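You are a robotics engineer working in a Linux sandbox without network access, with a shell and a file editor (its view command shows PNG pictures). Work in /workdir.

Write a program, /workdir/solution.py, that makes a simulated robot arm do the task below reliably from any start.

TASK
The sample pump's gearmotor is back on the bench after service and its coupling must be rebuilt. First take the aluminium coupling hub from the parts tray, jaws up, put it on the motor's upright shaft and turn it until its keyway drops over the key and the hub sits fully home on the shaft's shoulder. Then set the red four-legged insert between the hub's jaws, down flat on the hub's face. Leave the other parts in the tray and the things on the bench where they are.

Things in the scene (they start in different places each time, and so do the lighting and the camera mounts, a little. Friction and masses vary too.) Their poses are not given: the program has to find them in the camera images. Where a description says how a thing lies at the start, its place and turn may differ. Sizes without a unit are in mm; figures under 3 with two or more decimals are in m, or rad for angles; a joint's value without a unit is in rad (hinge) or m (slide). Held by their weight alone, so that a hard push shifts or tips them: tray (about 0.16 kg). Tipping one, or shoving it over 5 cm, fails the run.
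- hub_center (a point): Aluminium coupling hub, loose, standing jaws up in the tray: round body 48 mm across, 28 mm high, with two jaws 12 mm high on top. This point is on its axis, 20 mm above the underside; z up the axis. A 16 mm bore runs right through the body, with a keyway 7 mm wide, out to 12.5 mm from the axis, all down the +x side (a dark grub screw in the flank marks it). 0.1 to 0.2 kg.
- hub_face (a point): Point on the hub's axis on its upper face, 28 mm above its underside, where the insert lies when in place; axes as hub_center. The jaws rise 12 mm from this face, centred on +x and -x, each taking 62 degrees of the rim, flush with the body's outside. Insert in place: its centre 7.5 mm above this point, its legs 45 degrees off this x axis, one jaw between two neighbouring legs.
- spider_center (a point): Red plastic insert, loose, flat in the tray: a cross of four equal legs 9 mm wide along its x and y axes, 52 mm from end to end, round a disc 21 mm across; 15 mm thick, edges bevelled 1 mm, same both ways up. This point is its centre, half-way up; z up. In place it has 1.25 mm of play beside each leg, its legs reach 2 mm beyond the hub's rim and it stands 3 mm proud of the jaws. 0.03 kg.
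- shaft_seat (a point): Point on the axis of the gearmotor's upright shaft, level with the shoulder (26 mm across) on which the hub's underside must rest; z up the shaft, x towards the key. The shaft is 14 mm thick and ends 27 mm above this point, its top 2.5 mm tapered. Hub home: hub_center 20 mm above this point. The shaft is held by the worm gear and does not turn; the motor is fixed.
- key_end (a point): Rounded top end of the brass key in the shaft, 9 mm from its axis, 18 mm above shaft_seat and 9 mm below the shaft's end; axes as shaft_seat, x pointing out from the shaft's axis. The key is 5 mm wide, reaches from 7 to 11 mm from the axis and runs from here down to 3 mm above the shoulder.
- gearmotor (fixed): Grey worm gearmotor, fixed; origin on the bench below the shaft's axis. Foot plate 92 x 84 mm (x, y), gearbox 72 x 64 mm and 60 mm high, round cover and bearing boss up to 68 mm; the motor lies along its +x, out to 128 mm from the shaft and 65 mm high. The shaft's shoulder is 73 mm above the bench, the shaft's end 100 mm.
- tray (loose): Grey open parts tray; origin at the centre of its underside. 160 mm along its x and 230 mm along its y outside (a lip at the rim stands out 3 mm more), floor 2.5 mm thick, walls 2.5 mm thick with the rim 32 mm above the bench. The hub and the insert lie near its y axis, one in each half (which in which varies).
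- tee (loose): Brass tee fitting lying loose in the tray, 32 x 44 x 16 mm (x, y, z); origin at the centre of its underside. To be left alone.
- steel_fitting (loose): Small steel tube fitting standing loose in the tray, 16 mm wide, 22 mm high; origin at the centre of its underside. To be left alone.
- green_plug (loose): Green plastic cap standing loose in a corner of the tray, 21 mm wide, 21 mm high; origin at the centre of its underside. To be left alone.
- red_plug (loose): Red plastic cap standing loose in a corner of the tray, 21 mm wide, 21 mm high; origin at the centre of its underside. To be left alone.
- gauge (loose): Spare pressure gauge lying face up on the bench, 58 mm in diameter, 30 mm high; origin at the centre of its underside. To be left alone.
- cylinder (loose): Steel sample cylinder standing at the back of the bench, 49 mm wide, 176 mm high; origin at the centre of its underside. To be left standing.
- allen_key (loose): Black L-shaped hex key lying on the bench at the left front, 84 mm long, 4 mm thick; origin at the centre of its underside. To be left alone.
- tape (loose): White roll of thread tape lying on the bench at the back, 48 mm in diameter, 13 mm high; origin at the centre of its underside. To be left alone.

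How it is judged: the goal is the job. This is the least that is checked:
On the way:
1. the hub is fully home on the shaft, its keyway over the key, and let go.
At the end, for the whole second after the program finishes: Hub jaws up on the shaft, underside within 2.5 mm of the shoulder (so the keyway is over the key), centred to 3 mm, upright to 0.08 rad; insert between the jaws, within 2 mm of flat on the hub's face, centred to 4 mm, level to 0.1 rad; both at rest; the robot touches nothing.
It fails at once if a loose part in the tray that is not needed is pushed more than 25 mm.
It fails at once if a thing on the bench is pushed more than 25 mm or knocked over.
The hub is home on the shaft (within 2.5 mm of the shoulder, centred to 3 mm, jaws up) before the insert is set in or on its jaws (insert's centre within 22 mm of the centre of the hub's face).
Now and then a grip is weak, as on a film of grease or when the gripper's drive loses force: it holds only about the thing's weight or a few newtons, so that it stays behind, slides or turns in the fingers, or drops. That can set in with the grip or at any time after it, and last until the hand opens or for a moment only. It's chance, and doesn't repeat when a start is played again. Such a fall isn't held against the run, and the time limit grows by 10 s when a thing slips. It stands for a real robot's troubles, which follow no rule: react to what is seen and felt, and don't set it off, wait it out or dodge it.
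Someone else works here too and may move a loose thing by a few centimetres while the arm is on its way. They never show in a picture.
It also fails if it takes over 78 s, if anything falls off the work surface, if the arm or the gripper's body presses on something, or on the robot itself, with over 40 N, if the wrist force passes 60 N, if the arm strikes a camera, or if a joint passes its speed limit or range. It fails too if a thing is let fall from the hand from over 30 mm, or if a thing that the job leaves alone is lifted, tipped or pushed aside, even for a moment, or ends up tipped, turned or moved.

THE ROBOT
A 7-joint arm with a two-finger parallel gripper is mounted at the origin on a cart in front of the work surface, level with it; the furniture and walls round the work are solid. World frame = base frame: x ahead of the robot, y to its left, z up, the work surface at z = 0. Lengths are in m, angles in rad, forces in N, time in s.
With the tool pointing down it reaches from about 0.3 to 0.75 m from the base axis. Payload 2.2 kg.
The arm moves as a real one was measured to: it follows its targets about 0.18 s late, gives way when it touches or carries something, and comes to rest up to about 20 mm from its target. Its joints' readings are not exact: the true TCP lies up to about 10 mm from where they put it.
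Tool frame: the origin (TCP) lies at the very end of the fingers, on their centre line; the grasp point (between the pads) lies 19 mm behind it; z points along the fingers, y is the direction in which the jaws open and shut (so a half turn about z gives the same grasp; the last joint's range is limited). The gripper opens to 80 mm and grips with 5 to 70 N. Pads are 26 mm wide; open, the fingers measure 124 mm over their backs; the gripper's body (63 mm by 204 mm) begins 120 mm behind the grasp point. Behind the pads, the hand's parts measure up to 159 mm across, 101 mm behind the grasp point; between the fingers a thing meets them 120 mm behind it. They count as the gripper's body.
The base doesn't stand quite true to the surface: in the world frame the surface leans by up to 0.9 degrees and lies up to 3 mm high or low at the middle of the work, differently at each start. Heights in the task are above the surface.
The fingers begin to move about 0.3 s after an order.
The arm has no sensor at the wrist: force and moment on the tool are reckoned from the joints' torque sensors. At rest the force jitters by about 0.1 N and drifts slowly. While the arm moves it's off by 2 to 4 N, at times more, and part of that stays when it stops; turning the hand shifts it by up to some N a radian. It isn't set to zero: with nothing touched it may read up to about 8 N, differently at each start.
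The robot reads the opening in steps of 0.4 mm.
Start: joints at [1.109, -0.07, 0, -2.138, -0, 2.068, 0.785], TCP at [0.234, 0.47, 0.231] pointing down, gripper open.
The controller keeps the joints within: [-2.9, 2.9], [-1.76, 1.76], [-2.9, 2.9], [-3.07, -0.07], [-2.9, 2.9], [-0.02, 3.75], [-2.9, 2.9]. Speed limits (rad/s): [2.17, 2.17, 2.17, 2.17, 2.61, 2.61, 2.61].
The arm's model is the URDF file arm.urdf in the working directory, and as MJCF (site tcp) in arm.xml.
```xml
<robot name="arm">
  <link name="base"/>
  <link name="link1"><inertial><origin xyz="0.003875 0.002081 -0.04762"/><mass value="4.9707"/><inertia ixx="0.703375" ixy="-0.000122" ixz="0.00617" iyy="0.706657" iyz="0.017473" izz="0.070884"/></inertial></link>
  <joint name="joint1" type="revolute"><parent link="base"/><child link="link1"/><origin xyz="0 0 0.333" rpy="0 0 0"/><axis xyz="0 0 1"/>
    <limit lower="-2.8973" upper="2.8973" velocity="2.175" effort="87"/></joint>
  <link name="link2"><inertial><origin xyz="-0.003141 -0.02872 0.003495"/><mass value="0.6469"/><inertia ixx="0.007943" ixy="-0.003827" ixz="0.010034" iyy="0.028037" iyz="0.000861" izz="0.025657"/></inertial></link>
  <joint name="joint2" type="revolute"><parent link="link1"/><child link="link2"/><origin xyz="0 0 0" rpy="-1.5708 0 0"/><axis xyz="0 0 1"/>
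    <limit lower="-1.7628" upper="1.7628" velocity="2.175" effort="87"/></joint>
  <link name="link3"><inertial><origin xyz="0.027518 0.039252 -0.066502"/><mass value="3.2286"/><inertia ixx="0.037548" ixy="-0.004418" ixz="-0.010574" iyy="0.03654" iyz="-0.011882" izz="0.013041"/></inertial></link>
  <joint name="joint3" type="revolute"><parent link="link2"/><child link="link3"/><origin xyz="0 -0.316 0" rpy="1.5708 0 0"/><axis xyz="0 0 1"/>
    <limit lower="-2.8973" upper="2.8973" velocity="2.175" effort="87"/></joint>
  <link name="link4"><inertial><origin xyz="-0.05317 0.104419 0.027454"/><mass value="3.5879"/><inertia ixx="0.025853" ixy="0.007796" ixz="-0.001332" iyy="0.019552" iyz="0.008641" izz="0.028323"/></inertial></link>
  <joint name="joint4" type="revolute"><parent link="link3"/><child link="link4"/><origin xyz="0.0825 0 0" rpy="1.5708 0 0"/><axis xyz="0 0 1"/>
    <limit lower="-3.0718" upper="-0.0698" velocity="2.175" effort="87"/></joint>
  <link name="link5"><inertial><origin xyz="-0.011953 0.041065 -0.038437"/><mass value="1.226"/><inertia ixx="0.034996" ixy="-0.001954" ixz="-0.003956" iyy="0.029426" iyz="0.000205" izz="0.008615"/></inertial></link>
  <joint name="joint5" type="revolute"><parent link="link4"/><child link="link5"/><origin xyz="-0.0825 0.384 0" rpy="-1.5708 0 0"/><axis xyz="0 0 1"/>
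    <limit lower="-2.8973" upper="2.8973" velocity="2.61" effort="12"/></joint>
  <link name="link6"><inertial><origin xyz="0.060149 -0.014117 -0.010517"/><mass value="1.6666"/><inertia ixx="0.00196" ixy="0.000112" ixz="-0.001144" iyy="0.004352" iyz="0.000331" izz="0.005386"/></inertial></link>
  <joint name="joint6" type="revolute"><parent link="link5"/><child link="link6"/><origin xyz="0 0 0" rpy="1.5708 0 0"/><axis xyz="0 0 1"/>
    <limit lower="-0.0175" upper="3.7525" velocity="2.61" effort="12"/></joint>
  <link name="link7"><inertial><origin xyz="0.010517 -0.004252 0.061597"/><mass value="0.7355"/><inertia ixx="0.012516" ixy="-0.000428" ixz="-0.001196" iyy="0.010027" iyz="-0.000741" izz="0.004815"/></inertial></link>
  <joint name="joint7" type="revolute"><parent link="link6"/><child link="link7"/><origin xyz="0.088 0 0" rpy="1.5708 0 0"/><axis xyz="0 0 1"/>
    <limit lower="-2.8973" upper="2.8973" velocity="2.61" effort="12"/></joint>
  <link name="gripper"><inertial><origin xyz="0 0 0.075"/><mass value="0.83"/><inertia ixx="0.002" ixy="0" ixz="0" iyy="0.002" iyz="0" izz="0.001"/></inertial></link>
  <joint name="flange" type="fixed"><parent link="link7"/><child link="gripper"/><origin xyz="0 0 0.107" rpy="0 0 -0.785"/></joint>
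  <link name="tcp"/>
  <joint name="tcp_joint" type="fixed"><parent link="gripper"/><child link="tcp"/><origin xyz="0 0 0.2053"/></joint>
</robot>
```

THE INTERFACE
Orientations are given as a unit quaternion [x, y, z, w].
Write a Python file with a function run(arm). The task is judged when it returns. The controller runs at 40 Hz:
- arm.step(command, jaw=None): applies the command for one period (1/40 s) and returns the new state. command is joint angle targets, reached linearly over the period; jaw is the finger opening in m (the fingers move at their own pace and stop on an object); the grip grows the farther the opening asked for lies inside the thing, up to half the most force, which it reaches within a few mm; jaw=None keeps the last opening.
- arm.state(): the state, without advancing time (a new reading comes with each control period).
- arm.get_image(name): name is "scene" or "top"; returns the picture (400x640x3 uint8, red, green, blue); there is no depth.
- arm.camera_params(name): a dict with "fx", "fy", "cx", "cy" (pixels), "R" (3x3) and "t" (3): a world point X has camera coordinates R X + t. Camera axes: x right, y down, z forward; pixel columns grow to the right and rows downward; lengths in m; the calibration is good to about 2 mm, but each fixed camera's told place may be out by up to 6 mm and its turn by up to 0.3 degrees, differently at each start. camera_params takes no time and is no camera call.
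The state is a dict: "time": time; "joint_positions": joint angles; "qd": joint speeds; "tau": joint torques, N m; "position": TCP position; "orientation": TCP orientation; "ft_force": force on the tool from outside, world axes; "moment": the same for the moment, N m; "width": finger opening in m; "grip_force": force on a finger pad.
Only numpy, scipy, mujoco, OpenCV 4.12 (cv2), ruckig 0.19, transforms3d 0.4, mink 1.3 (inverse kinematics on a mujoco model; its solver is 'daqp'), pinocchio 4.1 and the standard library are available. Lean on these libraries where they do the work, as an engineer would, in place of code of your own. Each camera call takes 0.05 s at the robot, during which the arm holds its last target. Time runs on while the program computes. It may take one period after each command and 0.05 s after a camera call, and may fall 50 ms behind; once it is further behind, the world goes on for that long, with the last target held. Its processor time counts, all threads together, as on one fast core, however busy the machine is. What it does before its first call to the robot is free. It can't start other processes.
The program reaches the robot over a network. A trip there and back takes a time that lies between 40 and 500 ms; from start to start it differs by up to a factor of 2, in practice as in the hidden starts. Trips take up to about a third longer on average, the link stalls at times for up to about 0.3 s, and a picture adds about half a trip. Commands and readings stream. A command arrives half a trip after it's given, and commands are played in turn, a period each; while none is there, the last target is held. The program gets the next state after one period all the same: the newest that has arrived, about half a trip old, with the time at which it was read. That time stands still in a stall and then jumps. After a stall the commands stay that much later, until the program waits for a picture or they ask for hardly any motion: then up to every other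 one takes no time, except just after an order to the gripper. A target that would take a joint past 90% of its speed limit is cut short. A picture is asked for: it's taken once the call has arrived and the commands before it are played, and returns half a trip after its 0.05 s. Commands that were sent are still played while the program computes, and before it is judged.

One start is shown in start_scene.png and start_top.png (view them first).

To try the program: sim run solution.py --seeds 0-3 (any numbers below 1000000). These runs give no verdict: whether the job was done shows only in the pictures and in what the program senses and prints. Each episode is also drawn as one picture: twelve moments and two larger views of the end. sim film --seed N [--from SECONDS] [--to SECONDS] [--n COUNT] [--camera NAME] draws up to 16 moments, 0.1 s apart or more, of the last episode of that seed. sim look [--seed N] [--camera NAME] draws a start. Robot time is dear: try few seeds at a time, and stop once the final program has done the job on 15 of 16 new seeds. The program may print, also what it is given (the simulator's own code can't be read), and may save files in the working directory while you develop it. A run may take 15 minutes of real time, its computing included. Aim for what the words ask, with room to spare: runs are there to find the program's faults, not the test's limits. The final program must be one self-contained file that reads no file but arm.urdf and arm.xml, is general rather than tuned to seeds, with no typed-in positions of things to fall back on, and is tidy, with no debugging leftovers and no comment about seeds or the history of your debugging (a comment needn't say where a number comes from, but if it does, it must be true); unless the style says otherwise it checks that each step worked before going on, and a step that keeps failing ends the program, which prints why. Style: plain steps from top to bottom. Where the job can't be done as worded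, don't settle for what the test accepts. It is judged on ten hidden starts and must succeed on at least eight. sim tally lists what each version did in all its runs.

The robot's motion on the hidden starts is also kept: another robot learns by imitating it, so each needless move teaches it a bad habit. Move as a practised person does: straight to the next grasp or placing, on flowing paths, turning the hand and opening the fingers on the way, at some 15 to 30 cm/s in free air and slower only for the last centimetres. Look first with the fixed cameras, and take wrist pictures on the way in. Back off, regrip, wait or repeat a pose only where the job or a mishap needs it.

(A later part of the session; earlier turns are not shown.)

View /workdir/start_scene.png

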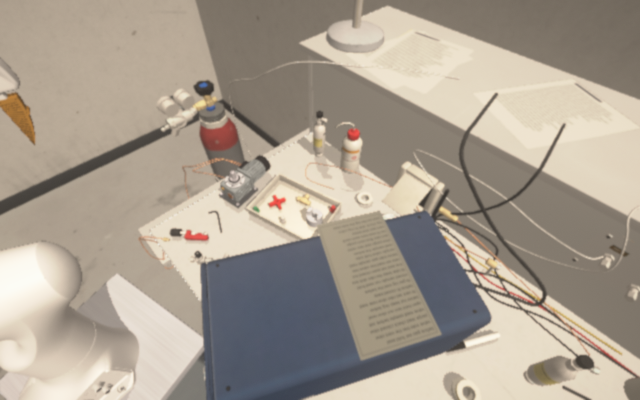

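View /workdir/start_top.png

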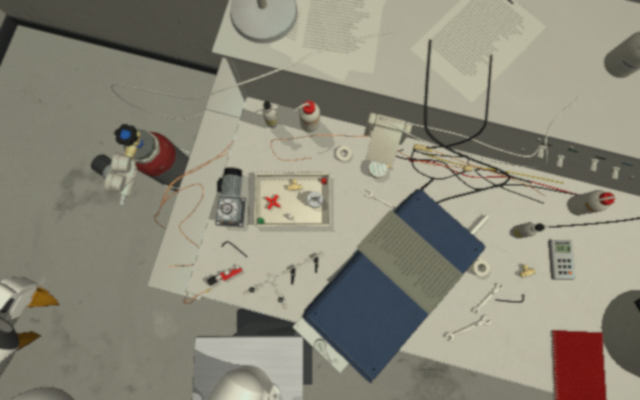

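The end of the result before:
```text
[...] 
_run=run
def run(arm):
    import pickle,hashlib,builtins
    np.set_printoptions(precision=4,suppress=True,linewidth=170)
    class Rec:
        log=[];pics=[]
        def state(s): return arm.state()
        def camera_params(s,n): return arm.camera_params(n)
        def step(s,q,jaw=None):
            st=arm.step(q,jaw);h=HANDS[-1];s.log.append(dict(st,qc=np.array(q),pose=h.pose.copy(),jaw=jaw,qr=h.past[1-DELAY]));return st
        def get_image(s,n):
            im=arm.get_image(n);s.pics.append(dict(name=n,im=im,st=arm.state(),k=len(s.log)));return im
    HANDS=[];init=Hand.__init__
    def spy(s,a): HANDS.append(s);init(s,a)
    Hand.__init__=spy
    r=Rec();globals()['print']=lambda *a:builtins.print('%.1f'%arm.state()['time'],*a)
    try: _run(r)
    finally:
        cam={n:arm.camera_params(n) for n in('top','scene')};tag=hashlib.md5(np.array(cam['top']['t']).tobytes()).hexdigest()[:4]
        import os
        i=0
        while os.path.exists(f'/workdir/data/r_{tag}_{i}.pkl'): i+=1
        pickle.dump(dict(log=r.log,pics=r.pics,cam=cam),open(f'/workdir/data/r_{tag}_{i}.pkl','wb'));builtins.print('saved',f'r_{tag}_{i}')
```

```bash
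cd /workdir && cat -n solution.py | sed -n 304,357p; echo ......;  cat -n solution.py | sed -n 893,945p
```

View /workdir/start_scene.png

View /workdir/start_top.png

```text
   304	
   305	# A finger in mm, measured from pictures: its thickness at distances from its tip, and half its width
   306	FINGER_BACK, FINGER_THICK, FINGER_HALF = [0, 10, 20, 35, 50, 65, 80], [2.7, 8.2, 13.3, 20.5, 26.3, 31.5, 36.4], 12.7
   307	
   308	
   309	def finger(side, width):
   310	    """The corners of one finger in the tool frame, in mm; the last four are at its root."""
   311	    return np.array([[x, side * (500 * width - .4 + y), -back] for back, thick in zip(FINGER_BACK, FINGER_THICK)
   312	                     for x in (-FINGER_HALF, FINGER_HALF) for y in (0, thick)])
   313	
   314	
   315	HAND_BODY = np.array([[x, y, z] for x in (-34, 34) for y in (-100, 100) for z in (-125, -210)])
   316	
   317	
   318	def around(place, radius, low, high):
   319	    """Points round both ends of an upright cylinder."""
   320	    return place + np.r_[at(arc(radius), low), at(arc(radius), high)]
   321	
   322	
   323	def sample(image, uv):
   324	    uv = uv.astype(np.float32)
   325	    return cv2.remap(image, uv[..., 0], uv[..., 1], cv2.INTER_LINEAR, borderMode=cv2.BORDER_REPLICATE)
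   326	
   327	
   328	def linear(colours):
   329	    """Picture values made roughly proportional to light."""
   330	    return colours ** 2 / 255
   331	
   332	
   333	def orangeness(colours, grey):
   334	    """From 0 to 1, in a light that gives neutral things the colour grey."""
   335	    colours = colours / grey * grey.mean()
   336	    r, g, b = np.moveaxis(colours / (colours.sum(-1, keepdims=True) + 10), -1, 0)
   337	    return np.clip((r - b - .08) / .1, 0, 1) * np.clip((g - b - .015) / .04, 0, 1)
   338	
   339	
   340	class Camera:
   341	    def __init__(self, arm, name, blur):
   342	        told = arm.camera_params(name)
   343	        self.name, self.blur = name, blur
   344	        self.R, self.t = np.array(told['R']), np.array(told['t'])
   345	        self.focal, self.centre = np.array([told['fx'], told['fy']]), np.array([told['cx'], told['cy']])
   346	        self.origin = -self.R.T @ self.t
   347	        self.doubt = 9 * np.eye(2)  # the covariance of centre
   348	        self.image = None
   349	
   350	    def snap(self, hand):
   351	        self.image = hand.picture(self.name).astype(np.float32)
   352	
   353	    def project(self, points):
   354	        local = points @ self.R.T + self.t
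   355	        return local[..., :2] / local[..., 2:] * self.focal + self.centre
   356	
   357	    def ray(self, uv):
......
   893	
   894	        if HUB in parts:
   895	            xy = window(tray.centre, .15)
   896	            rough, score = peak(hub_scores(top, xy, floor) * inside(tray, xy, .018) * (distance(xy, insert) > .04), xy)
   897	            if score < .4 and HUB in self.seen:
   898	                now, top.image = top.image, self.first_picture
   899	                before, top.image = cv2.dilate(hub_scores(top, REACH, floor), np.ones((5, 5))), now
   900	                fallen, gain = peak(hub_scores(top, REACH, floor) - np.maximum(before, 0), REACH)
   901	                if gain > score:
   902	                    rough, score, floor = fallen, gain, self.bench
   903	            if score < .3:
   904	                raise Failed('the hub is not to be seen standing anywhere')
   905	            self.note(HUB, measure_hub(top, rough, floor))
   906	
   907	        points = np.vstack([tray_obstacles(top, tray, self.bench + TRAY_FLOOR, [self.place_of(p) for p in parts]),
   908	                            motor_obstacles(top.point(self.seal_pixels[0], self.bench + SEAL), self.motor_yaw)])
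   909	        self.obstacle_pixels, self.obstacle_heights = top.project(points + self.bench * UP), points[:, 2]
   910	        self.confirmed = None
   911	
   912	    def look(self):
   913	        """With the hand at rest, take both pictures and bring the cameras into line with the arm."""
   914	        self.hand.settle()
   915	        for camera in self.cameras:
   916	            camera.snap(self.hand)
   917	            camera.align(self.hand, .35)
   918	        self.seal = triangulate(self.cameras, self.seal_pixels)
   919	        print('seal', self.seal)
   920	
   921	    def hub_is_there(self):
   922	        """Whether the top picture, in which the arm may shade it, still shows the hub in its place."""
   923	        place = self.place_of(HUB)
   924	        xy = window(place, .08)
   925	        scores = hub_scores(self.top, xy, place[2])
   926	        here = scores[distance(xy, place) < .012].max()
   927	        print('hub there', here, scores.max())
   928	        return here > .3 and here > .8 * scores[distance(xy, place) < .06].max()
   929	
   930	    def follow_insert(self):
   931	        """Find the insert near its last place in the top picture; False if it is gone or the tray has moved."""
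   932	        place = self.place_of(INSERT)
   933	        insert = find_insert(self.top, window(place, .09), place[2])
   934	        print('insert', place, insert)
   935	        if insert is None:
   936	            return False
   937	        if distance(insert[:2], place) > .01:
   938	            caps = [cap_scores(self.top, window(cap, .04), self.bench + TRAY_FLOOR)[i][15:-15, 15:-15].max()
   939	                    for i, cap in enumerate(self.tray.caps)]
   940	            if max(caps) < .2:
   941	                return False
   942	        self.note(INSERT, insert)
   943	        return True
   944	
   945	    # Moves
```

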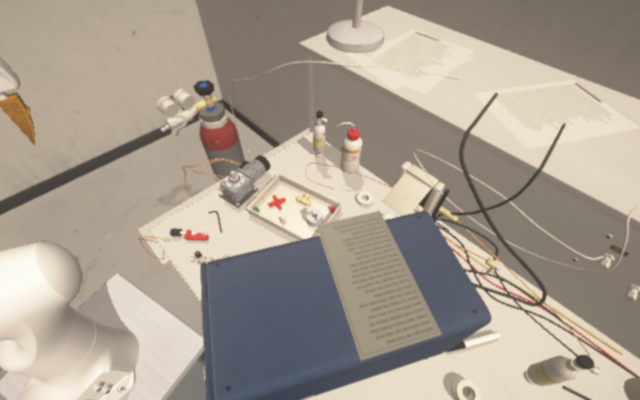

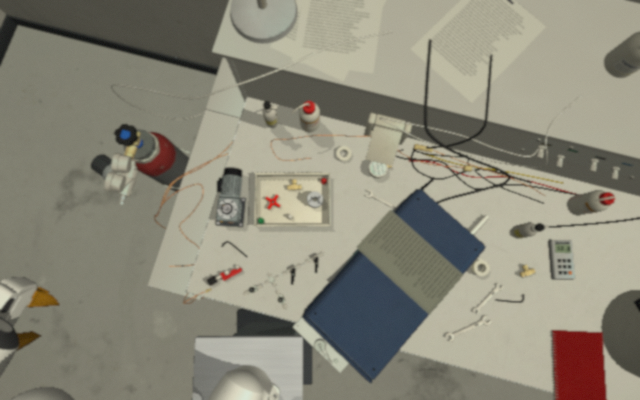

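```bash
cd /workdir/dev && cat show.py | head -50; python - <<'E'
import pickle,numpy as np
np.set_printoptions(precision=1,suppress=True,linewidth=200)
for n in ['r_fbf0_0','r_f69d_0','r_0062_0','r_f71b_0']:
    d=pickle.load(open(f'../data/{n}.pkl','rb'));L=d['log']
    jaw=np.array([l['jaw'] for l in L]);z=np.array([l['position'][2] for l in L]);f=np.array([l['ft_force'][2] for l in L])
    for k in np.nonzero(np.diff(jaw)<-.015)[0]:
        if z[k]<.04:
            print(n,k);print(1000*z[k-45:k+15:3]);print(f[k-45:k+15:3]-f[k-45])
E
```

```text
from v import *; import sys
from scipy.spatial.transform import Rotation as Rot
import ctl
d=pickle.load(open(f'../data/{sys.argv[1]}.pkl','rb'));L=d['log']
if len(sys.argv)>2: L=[l for l in L if float(sys.argv[2])<=l['time']<=float(sys.argv[3])]
g=lambda k:np.array([l[k] for l in L]);t=g('time');pc=np.array([ctl.kin(q)[0] for q in g('qr')]);P=g('position')
sp=np.linalg.norm(np.diff(P,axis=0,prepend=P[:1]),axis=1)/np.maximum(np.diff(t,prepend=t[0]),.025)
R=Rot.from_quat(g('orientation')).as_matrix()
plot([('p-pc mm',t,np.clip(1e3*(P-pc),-10,10)),('z, speed',t,np.c_[P[:,2]*1e3,sp*1e3]),('yaw,ref,tilt*5',t,np.degrees(np.c_[np.unwrap(np.arctan2(R[:,1,0],R[:,0,0])),g('pose')[:,3],5*np.arccos(-R[:,2,2])])),('F',t,g('ft_force')),('Mz',t,g('moment')[:,2]),('w',t,np.c_[g('width')*1e3,g('grip_force')])],H=200)
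r_fbf0_0 189
[71.7 72.9 73.9 73.7 71.7 68.8 65.2 61.5 58.4 56.2 54.1 50.4 44.3 36.8 28.8 21.5 16.5 14.6 14.6 14.6]
[ 0.   0.3  0.4  0.9  0.6 -0.5  0.2 -0.8 -0.4 -0.   0.  -0.3 -1.2  0.2  1.   0.9 -0.2  0.4  1.3  1.1]
r_fbf0_0 526
[77.5 76.4 74.4 71.7 68.4 64.9 61.3 57.6 54.4 51.7 48.9 44.4 37.7 29.9 21.9 14.7  9.6  7.9  7.9  8.1]
[ 0.  -0.   0.3  1.1  0.9 -0.2  1.  -0.2 -0.7 -0.7  0.1  0.2 -0.8 -0.7  0.8 -0.5 -0.8  0.   0.5  0.7]
r_f69d_0 201
[75.  74.6 73.4 71.4 68.9 66.1 63.2 60.3 57.7 55.6 53.1 48.9 42.3 35.5 26.8 19.6 14.6 12.8 12.8 12.8]
[ 0.   0.  -0.5 -0.4  0.1  0.6 -0.   0.4 -0.5 -0.5 -0.  -0.5  0.2 -0.5 -0.3 -0.7 -1.3 -0.8  0.  -0.3]
r_f69d_0 557
[71.2 69.7 67.2 64.  60.3 56.5 53.1 50.1 47.7 45.7 43.3 39.1 32.5 24.4 16.3  9.   4.1  2.5  2.5  2.7]
[ 0.  -0.   0.   0.1 -0.7 -0.3 -0.2 -0.4  0.5  0.5  0.9  2.2  1.   0.7  0.5 -0.8 -1.5 -0.7 -0.4 -0.4]
r_0062_0 203
[74.5 74.3 74.4 75.  75.8 76.5 76.7 76.1 73.7 68.2 60.  51.1 42.4 34.1 26.1 18.7 12.8  9.8  9.5  9.8]
[ 0.  -0.3 -0.3 -0.2 -0.6 -0.6 -0.9 -0.   0.7  0.6 -0.8 -1.3 -2.  -1.5 -1.6 -2.5 -2.8 -3.1 -2.2 -2.3]
r_0062_0 657
[70.  69.5 68.9 68.7 69.2 69.7 70.1 69.6 66.8 60.5 52.  42.9 34.  25.6 17.6 10.   3.9  1.6  2.6  2.7]
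[ 0.  -0.3 -0.4  0.8 -0.  -1.   0.2  1.1  1.9  2.2  1.9  0.5  1.3  2.7  2.4  2.8  1.8 10.8  2.6  2.3]
r_f71b_0 199
[74.9 74.6 74.7 75.1 75.7 76.2 76.4 76.1 75.3 72.9 67.7 59.9 51.3 42.8 34.5 26.8 21.  18.4 18.2 18.5]
[ 0.   0.3  0.7 -0.6  1.   1.   1.4  1.3  1.7  2.8  2.7  2.2  1.8  0.9  1.2  0.9  0.7  1.3  2.1  2.1]
r_f71b_0 842
[73.2 72.7 72.5 72.7 73.3 74.  74.3 73.6 70.6 64.2 55.6 46.4 37.5 29.2 21.2 13.7  7.8  5.   5.3  5.4]
[ 0.   0.6  0.1  0.4 -0.5 -0.3  0.4  1.7  2.   1.8  1.3  0.6 -0.4  0.9  1.4  0.9  1.1  7.1  1.8  1.6]
```

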